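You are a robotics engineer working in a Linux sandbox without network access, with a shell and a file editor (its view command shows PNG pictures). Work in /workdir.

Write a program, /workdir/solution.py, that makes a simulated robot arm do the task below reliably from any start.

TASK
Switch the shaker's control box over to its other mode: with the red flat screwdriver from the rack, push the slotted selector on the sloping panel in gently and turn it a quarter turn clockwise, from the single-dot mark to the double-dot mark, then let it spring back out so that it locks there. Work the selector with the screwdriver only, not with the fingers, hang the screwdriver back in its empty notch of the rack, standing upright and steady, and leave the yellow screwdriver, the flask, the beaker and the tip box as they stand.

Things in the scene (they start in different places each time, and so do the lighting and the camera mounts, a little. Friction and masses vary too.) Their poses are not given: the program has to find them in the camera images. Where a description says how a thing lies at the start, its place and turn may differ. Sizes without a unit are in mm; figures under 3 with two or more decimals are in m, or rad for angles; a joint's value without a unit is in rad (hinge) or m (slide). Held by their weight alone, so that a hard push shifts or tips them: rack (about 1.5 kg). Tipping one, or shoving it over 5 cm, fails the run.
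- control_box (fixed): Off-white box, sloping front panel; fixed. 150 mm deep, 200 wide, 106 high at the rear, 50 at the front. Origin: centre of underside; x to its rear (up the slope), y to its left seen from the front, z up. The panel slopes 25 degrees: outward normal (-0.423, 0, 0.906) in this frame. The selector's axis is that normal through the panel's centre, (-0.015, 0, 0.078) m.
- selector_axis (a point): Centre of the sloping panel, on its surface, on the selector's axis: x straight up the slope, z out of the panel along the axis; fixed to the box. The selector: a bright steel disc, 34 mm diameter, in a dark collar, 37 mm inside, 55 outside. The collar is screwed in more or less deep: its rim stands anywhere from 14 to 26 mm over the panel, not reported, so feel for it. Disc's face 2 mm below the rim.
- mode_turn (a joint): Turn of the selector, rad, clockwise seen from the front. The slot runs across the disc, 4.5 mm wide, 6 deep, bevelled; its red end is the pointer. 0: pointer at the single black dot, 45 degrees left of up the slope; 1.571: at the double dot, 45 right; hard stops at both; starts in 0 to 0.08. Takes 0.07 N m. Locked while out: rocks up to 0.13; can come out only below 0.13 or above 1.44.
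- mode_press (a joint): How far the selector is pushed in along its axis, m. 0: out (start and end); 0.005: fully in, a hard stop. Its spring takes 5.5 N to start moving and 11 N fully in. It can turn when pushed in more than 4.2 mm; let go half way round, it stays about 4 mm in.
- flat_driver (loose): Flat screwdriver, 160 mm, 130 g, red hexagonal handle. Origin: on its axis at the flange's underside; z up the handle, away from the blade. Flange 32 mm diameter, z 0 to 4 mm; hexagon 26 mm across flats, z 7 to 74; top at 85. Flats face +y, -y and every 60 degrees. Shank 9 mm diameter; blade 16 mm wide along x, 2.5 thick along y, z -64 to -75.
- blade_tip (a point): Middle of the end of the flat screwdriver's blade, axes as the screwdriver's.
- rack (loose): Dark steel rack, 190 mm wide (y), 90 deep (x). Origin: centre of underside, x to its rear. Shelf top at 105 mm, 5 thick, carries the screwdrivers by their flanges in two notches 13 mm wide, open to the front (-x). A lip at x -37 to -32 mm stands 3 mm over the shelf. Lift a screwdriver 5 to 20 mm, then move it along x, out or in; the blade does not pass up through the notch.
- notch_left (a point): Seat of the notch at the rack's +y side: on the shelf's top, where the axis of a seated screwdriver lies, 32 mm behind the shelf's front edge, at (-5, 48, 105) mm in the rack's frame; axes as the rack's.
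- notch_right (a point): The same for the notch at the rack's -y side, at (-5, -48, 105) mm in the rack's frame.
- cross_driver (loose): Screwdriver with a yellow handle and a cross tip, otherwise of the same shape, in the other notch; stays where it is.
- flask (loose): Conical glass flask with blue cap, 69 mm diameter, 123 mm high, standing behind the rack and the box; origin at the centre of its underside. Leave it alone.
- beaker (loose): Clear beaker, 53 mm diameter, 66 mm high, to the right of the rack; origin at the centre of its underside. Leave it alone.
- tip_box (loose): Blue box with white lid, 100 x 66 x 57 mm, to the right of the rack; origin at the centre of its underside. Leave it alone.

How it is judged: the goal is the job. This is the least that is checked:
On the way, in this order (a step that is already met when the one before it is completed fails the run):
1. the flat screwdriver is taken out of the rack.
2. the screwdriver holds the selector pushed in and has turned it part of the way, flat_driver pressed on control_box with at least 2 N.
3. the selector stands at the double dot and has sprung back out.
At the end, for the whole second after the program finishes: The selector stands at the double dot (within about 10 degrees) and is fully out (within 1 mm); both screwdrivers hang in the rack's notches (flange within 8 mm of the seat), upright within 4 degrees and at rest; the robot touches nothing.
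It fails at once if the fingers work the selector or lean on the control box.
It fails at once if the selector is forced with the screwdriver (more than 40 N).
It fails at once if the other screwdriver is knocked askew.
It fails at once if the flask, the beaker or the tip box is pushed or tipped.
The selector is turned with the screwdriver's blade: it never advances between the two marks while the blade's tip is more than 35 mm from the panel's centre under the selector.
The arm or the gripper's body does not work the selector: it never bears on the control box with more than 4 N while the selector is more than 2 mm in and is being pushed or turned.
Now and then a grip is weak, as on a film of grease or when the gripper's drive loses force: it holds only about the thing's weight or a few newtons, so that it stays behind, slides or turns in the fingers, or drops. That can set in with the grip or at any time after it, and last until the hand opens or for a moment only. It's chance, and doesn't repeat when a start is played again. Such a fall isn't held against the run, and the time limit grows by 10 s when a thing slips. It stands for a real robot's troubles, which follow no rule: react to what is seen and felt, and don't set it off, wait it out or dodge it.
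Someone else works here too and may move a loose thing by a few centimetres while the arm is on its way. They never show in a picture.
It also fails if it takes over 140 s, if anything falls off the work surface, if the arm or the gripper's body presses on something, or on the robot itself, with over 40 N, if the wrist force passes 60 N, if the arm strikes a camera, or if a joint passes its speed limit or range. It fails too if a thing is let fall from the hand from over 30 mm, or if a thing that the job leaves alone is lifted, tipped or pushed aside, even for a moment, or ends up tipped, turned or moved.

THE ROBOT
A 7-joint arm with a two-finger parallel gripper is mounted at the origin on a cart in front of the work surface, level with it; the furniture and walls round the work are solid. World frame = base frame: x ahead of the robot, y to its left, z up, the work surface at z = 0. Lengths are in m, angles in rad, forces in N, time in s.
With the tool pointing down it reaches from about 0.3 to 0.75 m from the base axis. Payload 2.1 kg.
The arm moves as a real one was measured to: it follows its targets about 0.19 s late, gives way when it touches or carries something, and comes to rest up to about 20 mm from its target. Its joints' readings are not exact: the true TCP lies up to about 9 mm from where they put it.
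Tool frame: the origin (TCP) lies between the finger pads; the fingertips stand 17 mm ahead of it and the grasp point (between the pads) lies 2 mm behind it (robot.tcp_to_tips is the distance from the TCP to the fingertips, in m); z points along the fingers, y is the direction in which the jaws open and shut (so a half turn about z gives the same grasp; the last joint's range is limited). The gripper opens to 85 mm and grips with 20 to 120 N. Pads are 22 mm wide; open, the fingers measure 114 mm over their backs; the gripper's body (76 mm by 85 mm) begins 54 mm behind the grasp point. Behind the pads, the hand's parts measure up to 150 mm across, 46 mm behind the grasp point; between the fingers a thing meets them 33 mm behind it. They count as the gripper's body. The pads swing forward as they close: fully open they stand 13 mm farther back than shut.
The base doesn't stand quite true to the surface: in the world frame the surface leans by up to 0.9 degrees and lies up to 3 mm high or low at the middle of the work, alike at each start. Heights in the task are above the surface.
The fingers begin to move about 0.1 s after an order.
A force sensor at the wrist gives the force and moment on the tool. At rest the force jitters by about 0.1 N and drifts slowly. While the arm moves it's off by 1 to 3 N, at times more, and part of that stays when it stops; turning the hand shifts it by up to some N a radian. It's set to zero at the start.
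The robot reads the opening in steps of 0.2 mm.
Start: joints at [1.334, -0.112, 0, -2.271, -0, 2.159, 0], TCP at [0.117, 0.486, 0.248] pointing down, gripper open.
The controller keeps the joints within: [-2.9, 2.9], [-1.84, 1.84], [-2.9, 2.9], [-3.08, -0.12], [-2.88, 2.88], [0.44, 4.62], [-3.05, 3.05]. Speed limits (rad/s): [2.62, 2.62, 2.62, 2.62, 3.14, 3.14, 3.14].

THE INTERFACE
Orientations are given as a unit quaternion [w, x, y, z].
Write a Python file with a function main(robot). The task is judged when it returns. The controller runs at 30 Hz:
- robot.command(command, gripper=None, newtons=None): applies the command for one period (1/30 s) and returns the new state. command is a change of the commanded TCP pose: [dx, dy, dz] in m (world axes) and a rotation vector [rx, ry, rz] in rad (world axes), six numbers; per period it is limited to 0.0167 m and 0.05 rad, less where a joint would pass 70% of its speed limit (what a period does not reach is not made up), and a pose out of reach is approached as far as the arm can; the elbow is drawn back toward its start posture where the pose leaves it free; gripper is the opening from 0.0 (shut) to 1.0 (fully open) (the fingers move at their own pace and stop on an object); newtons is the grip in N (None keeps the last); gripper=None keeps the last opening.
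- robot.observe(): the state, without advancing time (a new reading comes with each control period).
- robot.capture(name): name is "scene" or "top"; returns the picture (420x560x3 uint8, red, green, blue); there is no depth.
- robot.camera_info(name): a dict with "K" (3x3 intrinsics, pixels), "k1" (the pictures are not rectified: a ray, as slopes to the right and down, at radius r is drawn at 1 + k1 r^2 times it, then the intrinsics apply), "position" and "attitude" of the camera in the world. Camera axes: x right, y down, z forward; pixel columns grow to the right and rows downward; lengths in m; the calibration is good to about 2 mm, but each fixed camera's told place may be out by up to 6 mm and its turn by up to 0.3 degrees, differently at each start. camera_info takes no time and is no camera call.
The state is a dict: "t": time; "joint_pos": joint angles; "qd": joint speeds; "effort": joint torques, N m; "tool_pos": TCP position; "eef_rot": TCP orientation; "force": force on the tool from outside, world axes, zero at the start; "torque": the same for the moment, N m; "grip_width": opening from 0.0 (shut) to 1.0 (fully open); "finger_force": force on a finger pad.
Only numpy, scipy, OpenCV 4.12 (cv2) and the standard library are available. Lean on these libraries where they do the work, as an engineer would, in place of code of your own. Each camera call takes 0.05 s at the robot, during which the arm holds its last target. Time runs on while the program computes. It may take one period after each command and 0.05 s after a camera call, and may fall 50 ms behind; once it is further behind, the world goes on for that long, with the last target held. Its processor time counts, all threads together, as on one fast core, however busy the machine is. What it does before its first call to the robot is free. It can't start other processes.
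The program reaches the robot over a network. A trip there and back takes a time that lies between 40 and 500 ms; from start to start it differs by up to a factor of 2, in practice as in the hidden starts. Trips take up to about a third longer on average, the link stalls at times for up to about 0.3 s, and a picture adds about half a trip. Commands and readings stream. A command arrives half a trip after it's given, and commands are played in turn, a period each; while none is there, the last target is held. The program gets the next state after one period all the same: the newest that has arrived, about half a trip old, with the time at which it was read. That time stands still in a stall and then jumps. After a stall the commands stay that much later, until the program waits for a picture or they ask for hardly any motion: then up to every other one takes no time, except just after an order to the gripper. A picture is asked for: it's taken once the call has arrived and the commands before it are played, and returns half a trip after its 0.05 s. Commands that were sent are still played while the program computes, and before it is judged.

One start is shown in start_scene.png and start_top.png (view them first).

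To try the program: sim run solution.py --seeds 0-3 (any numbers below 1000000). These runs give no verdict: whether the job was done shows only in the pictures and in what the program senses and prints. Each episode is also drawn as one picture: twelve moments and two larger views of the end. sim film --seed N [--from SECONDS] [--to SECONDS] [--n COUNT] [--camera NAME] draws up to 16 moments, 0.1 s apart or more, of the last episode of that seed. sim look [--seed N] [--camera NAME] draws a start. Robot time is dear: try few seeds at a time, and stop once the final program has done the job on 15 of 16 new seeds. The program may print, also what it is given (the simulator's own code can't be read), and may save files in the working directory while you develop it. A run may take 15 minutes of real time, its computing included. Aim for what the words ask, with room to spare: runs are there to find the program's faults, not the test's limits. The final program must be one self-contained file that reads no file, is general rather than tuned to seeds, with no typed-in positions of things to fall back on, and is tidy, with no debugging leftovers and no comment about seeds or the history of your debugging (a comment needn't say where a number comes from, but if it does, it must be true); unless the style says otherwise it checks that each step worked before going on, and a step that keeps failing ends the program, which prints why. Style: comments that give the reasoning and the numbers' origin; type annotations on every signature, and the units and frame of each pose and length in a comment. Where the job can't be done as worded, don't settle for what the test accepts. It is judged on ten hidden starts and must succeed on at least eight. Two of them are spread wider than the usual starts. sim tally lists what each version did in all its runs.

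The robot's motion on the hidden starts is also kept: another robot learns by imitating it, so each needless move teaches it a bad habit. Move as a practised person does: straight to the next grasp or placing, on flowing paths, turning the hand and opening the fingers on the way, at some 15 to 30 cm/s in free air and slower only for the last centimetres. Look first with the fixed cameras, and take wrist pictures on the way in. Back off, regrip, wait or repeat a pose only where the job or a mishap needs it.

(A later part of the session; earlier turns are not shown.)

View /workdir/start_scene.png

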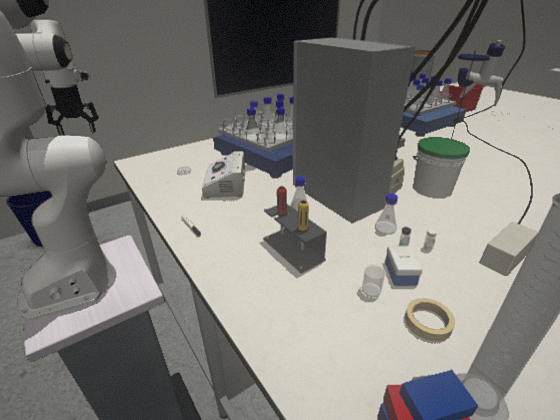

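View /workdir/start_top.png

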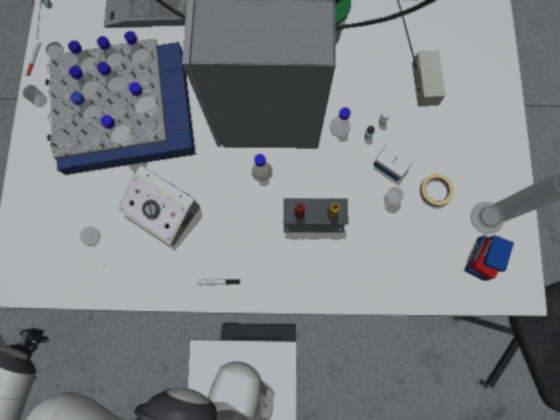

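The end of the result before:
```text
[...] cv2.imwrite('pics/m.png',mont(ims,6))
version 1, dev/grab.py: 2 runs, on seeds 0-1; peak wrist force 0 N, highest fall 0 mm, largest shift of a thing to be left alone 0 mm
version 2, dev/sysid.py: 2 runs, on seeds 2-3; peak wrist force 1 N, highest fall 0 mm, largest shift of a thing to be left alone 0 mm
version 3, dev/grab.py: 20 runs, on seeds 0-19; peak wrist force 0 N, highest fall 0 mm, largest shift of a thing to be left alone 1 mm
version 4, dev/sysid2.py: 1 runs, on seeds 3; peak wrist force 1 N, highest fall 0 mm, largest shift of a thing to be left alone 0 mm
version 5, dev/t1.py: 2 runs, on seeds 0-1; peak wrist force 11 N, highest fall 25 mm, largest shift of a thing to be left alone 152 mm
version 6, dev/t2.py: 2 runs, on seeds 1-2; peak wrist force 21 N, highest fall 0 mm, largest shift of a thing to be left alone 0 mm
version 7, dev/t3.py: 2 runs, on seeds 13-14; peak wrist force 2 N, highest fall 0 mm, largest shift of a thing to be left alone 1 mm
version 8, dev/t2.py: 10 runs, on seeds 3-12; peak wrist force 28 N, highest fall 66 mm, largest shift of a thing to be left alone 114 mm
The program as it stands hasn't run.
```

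```bash
cd /workdir && sed -n 118,425p src/b_vision.py
```

```bash
cd /workdir && sed -n 268,290p src/d_job.py; ls data | tr '\n' ' '; cat dev/lib.py
```

```text
                         "green": green - (red + blue) / 2, "blue": blue - (red + green) / 2}

    def camera(self, state: Array) -> Array:
        error = state[..., CAMERA_ERROR[self.name]]
        return self.told @ pose(error[..., :3], error[..., 3:])

    def project(self, state: Array, points: Array) -> tuple[Array, Array]:
        """Pixels and depths (m) of world points (m)."""
        camera = self.camera(state)
        local = (points - camera[..., None, :3, 3]) @ camera[..., :3, :3]
        depth = np.maximum(local[..., 2:], 0.05)
        slopes = local[..., :2] / depth
        slopes = slopes * (1 + self.k1 * np.minimum(np.sum(slopes ** 2, -1, keepdims=True), 2))
        return slopes * self.matrix.diagonal()[:2] + self.matrix[:2, 2], depth[..., 0]

    def locate(self, state: Array, pixels: Array, height: float) -> Array:
        """World points (m) at z = height (m) that are seen at the given pixels."""
        camera = self.camera(state)
        slopes = cv2.undistortPoints(np.reshape(pixels, (-1, 1, 2)).astype(float), self.matrix,
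                                     np.array([self.k1, 0, 0, 0]))[:, 0]
        rays = np.c_[slopes, np.ones(len(slopes))] @ camera[:3, :3].T
        return camera[:3, 3] + rays * (height - camera[2, 3]) / rays[:, 2:]

    def sample(self, channel: str, pixels: Array) -> Array:
        """A channel's values at a list, or a table, of pixels."""
        if pixels.size == 0:
            return np.zeros(pixels.shape[:-1])
        places = pixels.reshape(-1, *pixels.shape[-2:]).astype(np.float32)
        return cv2.remap(self.channels[channel], places, None, cv2.INTER_LINEAR,
                         borderMode=cv2.BORDER_REPLICATE).reshape(pixels.shape[:-1])

    def spots(self, channel: str, size: float, count: int) -> Array:
        """Pixels of the count spots, some size pixels in radius, that stand out most in a channel."""
        image = self.channels[channel]
        image = np.maximum(image, np.median(image[::8, ::8]))  # or a hollow's rim would count
        relief = cv2.GaussianBlur(image, (0, 0), size * 0.6) - cv2.GaussianBlur(image, (0, 0), size * 1.6)
        rows, columns = np.nonzero(relief == cv2.dilate(relief, np.ones((9, 9), np.uint8)))
        best = np.argsort(-relief[rows, columns])[:count]
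        return np.c_[columns[best], rows[best]].astype(float)


@dataclass
class Shape:
    """Convex solids (m, own frame) whose joint outline stands out in one picture channel."""
    place: Placer
    solids: list[Array]
    channel: str
    inset: float = 0.0  # pixels by which its edges seem to lie inside the outline


@dataclass
class Sighting:
    """Shapes that lie close together in a picture and are searched for as one."""
    picture: Picture
    shapes: list[Shape]
    screens: list[Array]  # convex solids (m, world) that may hide the shapes
    reach: int  # pixels by which the prediction may be off


@dataclass
class Outline:
    """Points on a shape's visible outline."""
    shape: Shape
    points: Array  # m, the shape's frame
    pixels: Array
    normals: Array  # outward, in the picture


def hull_sides(pixels: Array) -> tuple[Array, Array, Array]:
    """Start indices, end indices and outward normals of the sides of the pixels' convex hull."""
    start = cv2.convexHull(pixels.astype(np.float32), returnPoints=False)[:, 0]
    end = np.roll(start, -1)
    along = pixels[end] - pixels[start]
    return start, end, along[:, ::-1] * (1, -1) / (np.linalg.norm(along, axis=1, keepdims=True) + 1e-9)


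def outside(pixels: Array, corners: Array) -> Array:
    """How far (pixels) each pixel lies outside the corners' convex hull; negative inside."""
    start, _, normals = hull_sides(corners)
    return np.max(pixels @ normals.T - np.sum(corners[start] * normals, 1), -1)


def hidden(picture: Picture, state: Array, points: Array, screens: list[Array]) -> Array:
    """Which world points (m) lie behind a screen or too near its edge to be judged."""
    pixels, depth = picture.project(state, points)
    size = picture.channels["light"].shape[::-1]
    out = np.any((pixels < 3) | (pixels > np.subtract(size, 4)), 1)
    for screen in screens:
        corners, distance = picture.project(state, screen)
        if len(pixels) and np.all(corners.max(0) + 2 > pixels.min(0)) and np.all(corners.min(0) - 2 < pixels.max(0)):
            out |= (outside(pixels, corners) < 1.5) & (distance.min() < depth)
    return out


def trace(picture: Picture, state: Array, shape: Shape, screens: list[Array]) -> Outline:
    """The outline a shape should have in a picture, a point per pixel."""
    frame = shape.place(state)
    images = [picture.project(state, carry(frame, solid))[0] for solid in shape.solids]
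    points, normals, owners = [], [], []
    for index, (solid, corners) in enumerate(zip(shape.solids, images)):
        start, end, outward = hull_sides(corners)
        lengths = np.linalg.norm(corners[end] - corners[start], axis=1)
        ends = np.cumsum(lengths)
        along = np.arange(0.3, ends[-1])
        side = np.searchsorted(ends, along)
        share = ((ends[side] - along) / lengths[side])[:, None]
        points.append(share * solid[start[side]] + (1 - share) * solid[end[side]])
        normals.append(outward[side])
        owners.append(np.full(len(side), index))
    points, normals, owners = np.vstack(points), np.vstack(normals), np.concatenate(owners)
    pixels = picture.project(state, carry(frame, points))[0]
    keep = ~hidden(picture, state, carry(frame, points), screens)
    for index, corners in enumerate(images):  # an edge needs free background just outside it
        keep &= (owners == index) | (outside(pixels + 0.7 * normals, corners) > 0.2)
    return Outline(shape, points[keep], pixels[keep], normals[keep])


EDGE_CONTRAST = 20.0  # grey levels: a clear edge, several times the pictures' noise


def edge_steps(picture: Picture, outline: Outline, pixels: Array) -> Array:
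    """How much the channel falls going outward across the outline at pixels (..., points, 2)."""
    channel, across = outline.shape.channel, 0.6 * outline.normals
    return picture.sample(channel, pixels - across) - picture.sample(channel, pixels + across)


def best_shift(picture: Picture, outlines: list[Outline], reach: int) -> tuple[Array, float]:
    """The shift (pixels) that lays outlines best on edges, and the share of them then on one."""
    steps = np.arange(-reach, reach + 1.0)
    shifts = np.stack(np.meshgrid(steps, steps), -1).reshape(-1, 2)
    fit = sum(np.tanh(edge_steps(picture, o, o.pixels + shifts[:, None]) / EDGE_CONTRAST).sum(1) for o in outlines)
    fit = fit / max(sum(len(o.points) for o in outlines), 1)
    best = np.argmax(fit - 0.002 * np.sum(shifts ** 2, 1) / max(reach, 1))
    return shifts[best], float(fit[best])


def find_edges(picture: Picture, outline: Outline, shift: Array) -> tuple[Array, Array]:
    """Pixels of the edges next to a shifted outline, and how clear each is, from 0 to 1."""
    offsets = np.arange(-3, 3.01, 0.25)[:, None]
    start = outline.pixels + shift
    steps = np.maximum(edge_steps(picture, outline, start + offsets[..., None] * outline.normals), 0)
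    peak = offsets[np.argmax(steps * np.exp(-offsets ** 2 / 3), 0), 0]
    for _ in range(2):  # the centroid, unlike the peak, does not cling to whole pixels
        weights = steps * np.clip(1.6 - np.abs(offsets - peak), 0, 0.5) + 1e-6
        peak = np.sum(weights * offsets, 0) / weights.sum(0)
    clarity = np.clip(weights.max(0) * 2 / EDGE_CONTRAST - 0.25, 0, 1)
    return start + (peak[:, None] + outline.shape.inset) * outline.normals, clarity


EDGE_NOISE = 0.5  # pixels, of one outline point
SIGHTING_NOISE = 0.2  # pixels, common to a sighting: lighting and flaws of the model


def absorb(belief: Belief, sightings: list[Sighting], rounds: int = 3) -> list[float]:
    """Fit the state to the sightings' edges; returns how many outline pixels of each agree, as a share."""
    prior_mean, prior_weight = belief.mean.copy(), np.linalg.inv(belief.cov)
    state, agreement, weight = belief.mean.copy(), [], prior_weight
    for round_index in range(rounds):
        terms = []
        for sighting in sightings:
            picture = sighting.picture
            outlines = [trace(picture, state, shape, sighting.screens) for shape in sighting.shapes]
            shift = best_shift(picture, outlines, sighting.reach)[0] if round_index == 0 else np.zeros(2)
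            edges, clarity = (np.concatenate(x) for x in zip(*(find_edges(picture, o, shift) for o in outlines)))
            normals = np.vstack([o.normals for o in outlines])

            def misfit(trial: Array) -> Array:
                points = np.concatenate([carry(o.shape.place(trial), o.points) for o in outlines], -2)
                return np.sum((picture.project(trial, points)[0] - edges) * normals, -1)

            error, slope = linearise(misfit, state)
            terms.append((error, slope, normals, clarity, error + normals @ shift))
        change = np.zeros(STATE_SIZE)
        for repeat in range(4):  # reweighted least squares with Cauchy weights
            weight, pull, agreement = prior_weight.copy(), prior_weight @ (prior_mean - state), []
            for error, slope, normals, clarity, first_error in terms:
                left = error + slope @ change if repeat else first_error
                trust = clarity / (1 + (left / EDGE_NOISE) ** 2) / EDGE_NOISE ** 2
                shared = slope.T @ (trust[:, None] * normals)
                spread = np.linalg.inv(normals.T @ (trust[:, None] * normals) + np.eye(2) / SIGHTING_NOISE ** 2)
                weight += slope.T @ (trust[:, None] * slope) - shared @ spread @ shared.T
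                pull -= slope.T @ (trust * error) - shared @ spread @ (normals.T @ (trust * error))
                agreement.append(float(np.sum(clarity * (np.abs(left) < 0.8)) / max(len(left), 10)))
            change = np.linalg.solve(weight, pull)
        state = state + change
    belief.mean, belief.cov = state, np.linalg.inv(weight)
    return agreement


# ---------------------------------------------------------------- what is where

DARK_INSET = 0.2  # pixels by which a large dark thing looks smaller than it is (measured)
BOX_SHAPES = [Shape(collar_pose, [COLLAR], "dark"), Shape(rim_pose, [DISC], "light"),
              Shape(panel_pose, BUTTONS, "dark"), Shape(panel_pose, [GREEN_LAMP], "green"),
              Shape(panel_pose, [ORANGE_LAMP], "orange")]
RACK_SHAPE = Shape(rack_pose, RACK_SOLIDS, "dark", DARK_INSET)


class Scene:
    """The belief about the things, and the ways of updating it from pictures."""

    def __init__(self) -> None:
        self.belief = Belief()
        self.side = 1  # of the red screwdriver's notch: +1 left, -1 right
        self.held: Array | None = None  # its expected pose in the tool frame, while in the hand
        self.lying: Array | None = None  # its expected world pose, after a fall
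        self.backdrop: dict[str, Picture] = {}  # each camera's view of the undisturbed bench

    @property
    def state(self) -> Array:
        return self.belief.mean

    def seat_pose(self, state: Array) -> Array:
        return rack_pose(state) @ pose(SEAT * (1, self.side, 1))

    def yellow_pose(self, state: Array) -> Array:
        return rack_pose(state) @ pose(SEAT * (1, -self.side, 1) + vector(*state[..., YELLOW].T, 0))

    def driver_pose(self, state: Array, joints: Array) -> Array:
        """The red screwdriver's world pose. In the hand its error counts in the tool's frame."""
        error = pose(state[..., DRIVER][..., :3], state[..., DRIVER][..., 3:])
        if self.held is not None:
            return hand_pose(state, joints) @ error @ self.held
        return (self.seat_pose(state) if self.lying is None else self.lying) @ error

    def driver_shape(self, picture: Picture, solids: list[Array], channel: str) -> Shape:
        def place(state: Array) -> Array:
            return self.driver_pose(state, picture.joints)
        return Shape(place, solids, channel)

    def screens(self, picture: Picture, *leave_out: str) -> list[Array]:
        """World solids (m) of everything that may stand in a camera's way."""
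        hand, driver = hand_pose(self.state, picture.joints), self.driver_pose(self.state, picture.joints)
        solids = {"arm": arm_solids(picture.joints),
                  "hand": [carry(hand, solid) for solid in gripper_solids(picture.opening)],
                  "red": [carry(driver, solid) for solid in (HANDLE, FLANGE, SHANK, BLADE)],
                  "yellow": [carry(self.yellow_pose(self.state), HANDLE)],
                  "rack": [carry(rack_pose(self.state), solid) for solid in RACK_SOLIDS]}
        return [solid for name, group in solids.items() if name not in leave_out for solid in group]

    def box_sighting(self, picture: Picture, reach: int) -> Sighting:
        return Sighting(picture, BOX_SHAPES, self.screens(picture), reach)

    def rack_sighting(self, picture: Picture, reach: int) -> Sighting:
        return Sighting(picture, [RACK_SHAPE], self.screens(picture, "rack"), reach)

    def yellow_sighting(self, picture: Picture, reach: int) -> Sighting:
        return Sighting(picture, [Shape(self.yellow_pose, [HANDLE], "yellow")],
                        self.screens(picture, "rack", "yellow"), reach)

    def handle_sighting(self, picture: Picture, reach: int) -> Sighting:
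        return Sighting(picture, [self.driver_shape(picture, [HANDLE], "red")],
                        self.screens(picture, "rack", "red"), reach)

    def shank_sighting(self, picture: Picture, reach: int) -> Sighting:
        """The steel is darker than the bench and lighter than the rack, but always a thin line."""
        shank = lathe((0.0045, -0.046), (0.0045, -0.012), sides=12)
        return Sighting(picture, [self.driver_shape(picture, [shank], "thin")], self.screens(picture, "red"), reach)

    def hand_sighting(self, picture: Picture, reach: int) -> Sighting:
        """The gripper's outline from the side; from above the wrist hides it, so the wrist's cap."""
        def hand(state: Array) -> Array:
            return hand_pose(state, picture.joints)

        def wrist(state: Array) -> Array:
            return link_poses(picture.joints + state[..., JOINT_ERROR])[5] @ LINKS[6]

        if picture.name == "top":
            return Sighting(picture, [Shape(wrist, [WRIST_CAP], "dark")], [], reach)
        solids = gripper_solids(picture.opening)
        pads = [carry(hand(self.state), pad) for pad in solids[-2:]]
        return Sighting(picture, [Shape(hand, solids[:-2], "dark", DARK_INSET)], self.screens(picture, "hand") + pads, reach)

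    def find_pair(self, top: Picture, span: slice, channels: tuple[str, str], size: float, middle: Array,
                  spacing: float, shapes: list[Shape]) -> int:
        """Place a standing thing by two coloured spots on it, spacing (m) apart along its y.

        middle (m, the thing's frame) lies between them. Of all pairs that far apart the one whose
        outline fits best wins. Returns +1 if the first spot is the left one, else -1.
        """
        first, second = (top.locate(self.state, top.spots(c, size, 12), middle[2]) for c in channels)
        best = (0.3, None, 0)  # no true outline has been seen to fit worse than this
        for a in first:
            for b in second[np.abs(np.linalg.norm(second - a, axis=1) - spacing) < 0.014]:
                side = 1 if a[1] > b[1] else -1  # both things face the robot
                yaw = heading(side * (a - b)) - np.pi / 2
                trial = self.state.copy()
                trial[span] = *((a + b) / 2 - carry(spin(yaw), middle))[:2], yaw
                fit = best_shift(top, [trace(top, trial, shape, []) for shape in shapes], 2)[1]
                if fit > best[0]:
                    best = (fit, trial[span], side)
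        if best[1] is None:
            raise Failure(f"no thing with {' and '.join(channels)} parts is seen on the bench")
        self.belief.reset(span, best[1], (0.01, 0.01, 0.1))
        return best[2]

    def seat_driver(self) -> None:
        """Expect the red screwdriver to hang in its notch, which leaves it 2 mm of play."""
        self.held = self.lying = None
        self.belief.reset(DRIVER, 0, (0.0015, 0.001, 0.0002, 0.003, 0.003, 0.001))

    def survey(self, top: Picture, side_view: Picture) -> None:
        """Find the box and the rack, from above first, then in both pictures together."""
        self.backdrop = {"top": top, "scene": side_view}
        self.seat_driver()
        self.find_pair(top, BOX, ("green", "orange"), 1.7, carry(PANEL, (0.0225, 0, 0.006)), 0.132, BOX_SHAPES)
        self.side = self.find_pair(top, RACK, ("red", "yellow"), 4.5, SEAT * (1, 0, 1) + (0, 0, 0.06),
                                   2 * SEAT[1], [RACK_SHAPE])
```

```text

        touch.place[1] = touch.where()[1]
        touch.ramp(0.7, z=bottom, newtons=PRESS)
        if not (touch.ramp(0.8, pressed) or touch.ramp(1.5, pressed, turn=0.08, newtons=PRESS + 5)):
            raise Mishap("the selector does not go in with the blade in its slot")
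        print('pressed', touch.where() * 1e3, touch.force(), arm.state['t'])  #DBG
        start, end = self.selector, np.pi / 2 + SLOT_PLAY + WIND_UP - self.selector
        stopped = touch.ramp(0.7 + end / 0.95, resisted, z=touch.where()[2], turn=end) or touch.ramp(0.1, resisted)
        if stopped:
            touch.turn = touch.turned()
        print('turned', stopped, touch.turned() + start, np.percentile(torques, 70), touch.where() * 1e3, touch.force(), arm.state['t'])  #DBG
        if not stopped and start < 0.5 and np.percentile(torques, 70) < 0.025:
            # It has turned on the disc's face, which therefore lies lower than it seemed.
            self.scene.belief.mean[RIM] += touch.where()[2] + STROKE
            raise Mishap("the blade turned without the selector")
        self.selector = float(np.clip(start + touch.turn - SLOT_PLAY - WIND_UP, start, np.pi / 2))

    def let_spring_out(self, touch: Touch) -> bool:
        """Ease off; returns whether the spring followed the blade all the way out."""
        pushing = [touch.where()[2]]  # heights at which the spring, 5.5 N at least (task), was felt

        def free() -> bool:
            if touch.force()[2] > 3.5:
s_000.pkl s_001.pkl s_002.pkl start_0.pkl start_1.pkl start_10.pkl start_11.pkl start_12.pkl start_13.pkl start_14.pkl start_15.pkl start_16.pkl start_17.pkl start_18.pkl start_19.pkl start_2.pkl start_3.pkl start_4.pkl start_5.pkl start_6.pkl start_7.pkl start_8.pkl start_9.pkl t1_0.pkl t1_1.pkl t2_1.pkl t2_2.pkl t3_13.pkl t3_14.pkl t4_3.pkl t4_4.pkl t5_10.pkl t5_11.pkl t5_12.pkl t5_5.pkl t5_6.pkl t5_7.pkl t5_8.pkl t5_9.pkl th.npy import sys,pickle,cv2,numpy as np,glob,time,os,importlib
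sys.path.insert(0,'/workdir'); sys.path.insert(0,'/workdir/dev')
open('/workdir/solution.py','w').write(''.join(open(f).read() for f in sorted(glob.glob('/workdir/src/*.py'))))
import solution as S
from plot import plot
np.set_printoptions(precision=2,suppress=True,linewidth=200)
def start(i):
    d=pickle.load(open('/workdir/data/start_%d.pkl'%i,'rb')); out=[]
    for n in ('top','scene'):
        p=S.Picture(n,d[n+'_info'],d[n],d['s']['joint_pos'],0.085); p.rgb=d[n]; out.append(p)
    return out
def overlay(pic,state,sights,centre,w=40,f=8,g=.7):
    c=pic.project(state,np.array([centre]))[0][0].round().astype(int); x0,y0=c-w
    a=cv2.copyMakeBorder(pic.rgb,200,200,200,200,0)[y0+200:y0+200+2*w,x0+200:x0+200+2*w]
    if a.shape[:2]!=(2*w,2*w): return np.zeros((2*w*f,2*w*f,3),np.uint8)
    a=cv2.resize((255*(a/255.)**g).astype(np.uint8),None,fx=f,fy=f,interpolation=cv2.INTER_CUBIC)[...,::-1].copy()
    for s in sights:
        for sh in s.shapes:
            o=S.trace(pic,state,sh,s.screens)
            for p in o.pixels: cv2.circle(a,tuple(((p-(x0,y0)+.5)*f-.5).round().astype(int).tolist()),1,(0,255,0),-1)
    return a
def mont(ims,c):
    ims=list(ims)+[np.zeros_like(ims[0])]*(-len(ims)%c)
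    return np.vstack([np.hstack(ims[i:i+c]) for i in range(0,len(ims),c)])
```

```bash
cd /workdir && export OMP_NUM_THREADS=1 && python3 - <<'P'
import sys; sys.path.insert(0,'dev')
from ed import *
edit('src/a_head.py','[0.0062, -0.0005, -0.0069, -0.0041, 0.0302, -0.0105, -0.0172]','[0.0041, -0.0004, -0.0051, -0.0061, 0.0297, -0.0084, -0.0178]')
P
cat dev/pv.py dev/calib3.py; cat dev/tp.py
```

```text
from lib import *
def pics(f):
    D=pickle.load(open('data/%s.pkl'%f,'rb')); out=[]
    for p in D['pics']:
        P=S.Picture(p['name'],D['info'][p['name']],p['rgb'],p['state']['joint_pos'],p['state']['grip_width']*.085); P.rgb=p['rgb']; P.t=p['state']['t']
        s=S.Scene()
        if p['scene']:
            d=dict(p['scene']); s.belief.mean,s.belief.cov=d.pop('belief'); d.pop('backdrop'); s.__dict__.update(d)
        P.scene=s; out.append(P)
    return out
if __name__=='__main__':
    P=pics(sys.argv[1]); ims=[]
    for i in range(2,len(P)):
        p=P[i]; s=P[min(i+1,len(P)-1)].scene if i!=2 and i!=3 else P[4].scene; x=s.state
        c=S.carry(S.hand_pose(x,p.joints),(0,0,0.02 if p.name=='scene' else -.12))
        im=overlay(p,x,[s.hand_sighting(p,0),s.handle_sighting(p,0)],c,60,4); cv2.putText(im,'%d %.1f'%(i,p.t),(5,20),0,.7,(0,0,255),2); ims.append(im)
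    cv2.imwrite('pics/m.png',mont(ims,4))
from lib import *
from pv import pics
from solution import lathe,block
from scipy.optimize import least_squares
import copy
names='rc zc bx by bz pz wi wo wc wh pin ex ez hx hz dy dz'.split()
th=np.array([37.5,-112,16,35,-85,-72,19.5,9,13.5,13.5,5.8,31.5,-3.8,18,-6.5,0,0]); th0=th.copy()
def gs(opening,th):
    g=dict(zip(names,th*1e-3))
    swing=np.arccos((opening/2-0.0055)/0.0575)-0.872; turn=np.array([[np.cos(swing),-np.sin(swing)],[np.sin(swing),np.cos(swing)]])
    ir,orr=np.array([0.0132,-0.0847]),np.array([0.0306,-0.0907]); wrist=ir+turn@(0.037,0.044)+(g['dy'],g['dz']); elbow=orr+turn@(g['ex'],g['ez']); heel=wrist+(g['hx'],g['hz'])
    bars=[(ir,wrist,g['wi']),(orr,elbow,g['wo']),(elbow,heel,g['wc']),(heel,wrist,g['wh'])]; pin=lathe((g['pin'],0),sides=8)[:,:2]
    f=[np.array([(x,*(e+c)) for x in (-h,h) for e in ends for c in pin]) for *ends,h in bars]
    return [lathe((g['rc'],-.156),(g['rc'],g['zc'])),np.vstack([block((-g['bx'],g['bx']),(-g['by'],g['by']),(-.112,g['bz'])),block((-g['bx'],g['bx']),(-.019,.019),(g['pz'],))])]+f+[s*(1,-1,1) for s in f]
PS=[]
for f in sys.argv[1:]:
    P=pics(f); s=S.Scene(); s.survey(P[0],P[1])
    for p in P[2:]:
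        if p.name=='scene':
            if p.scene.held is not None: s.held=p.scene.held; s.belief.reset(S.DRIVER,p.scene.state[S.DRIVER],.001)
            else: s.seat_driver()
            t=copy.deepcopy(s.belief); t.reset(S.JOINT_ERROR,S.JOINT_OFFSET,[.003]*6+[.0001]); sg=s.hand_sighting(p,4); S.absorb(t,[sg],2); PS.append((p,t.mean,sg.screens))
print(len(PS))
for it in range(4):
    H=np.eye(len(th))/3**2; G=(th-th0)/3**2; rs=[]; yaw=[]
    for k,(p,x,scr) in enumerate(PS):
        sh=S.Shape(lambda x:S.hand_pose(x,p.joints),gs(p.opening,th),'dark',.2); pads=[S.carry(sh.place(x),q) for q in S.gripper_solids(p.opening)[6::5]]
        o=S.trace(p,x,sh,scr+pads); e,c=S.find_edges(p,o,np.zeros(2)); T=sh.place(x)
        def res(th,d=(0,0),a=0):
            out=[]
            for so in gs(p.opening,th):
                cc=p.project(x,S.carry(T@S.spin(a),so))[0]+d; st,_,n=S.hull_sides(cc); out.append(np.max(e@n.T-np.sum(cc[st]*n,1),1))
            return np.min(out,0)
        r=res(th); w=c/(1+(r/.4)**2); Jt=np.array([res(th+.1*u)-r for u in np.eye(len(th))]).T/.1; Jx=-o.normals
        A=Jx.T@(w[:,None]*Jx)+np.eye(2)*.1; B=Jx.T@(w[:,None]*Jt); H+=Jt.T@(w[:,None]*Jt)-B.T@np.linalg.solve(A,B); G+=Jt.T@(w*r)-B.T@np.linalg.solve(A,Jx.T@(w*r))
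        rs.append(np.mean(np.minimum(np.abs(r),1)[c>.5])); Ja=np.c_[Jx,(res(th,a=.005)-r)/.005]; yaw.append(-np.linalg.solve(Ja.T@(w[:,None]*Ja)+1e-6*np.eye(3),Ja.T@(w*r))[2])
    th=th-1.3*np.linalg.solve(H,G); print({n:round(float(v),1) for n,v in zip(names,th)},np.mean(rs),np.median(yaw),np.std(yaw))
from lib import *
D=pickle.load(open('data/%s.pkl'%sys.argv[1],'rb')); T=np.array(D['touch']); t=T[:,0]
if len(sys.argv)>2: T=T[(t>float(sys.argv[2]))&(t<float(sys.argv[3]))]; t=T[:,0]
plot('pics/p2.png',[('x,y meas / ref',t,T[:,[1,2,4,5]]*1e3),('z meas/ref',t,T[:,[3,6]]*1e3),('F',t,T[:,[7,8,9,13]]),('turn',t,T[:,10:12]),('torque',t,T[:,12])],H=230)
```

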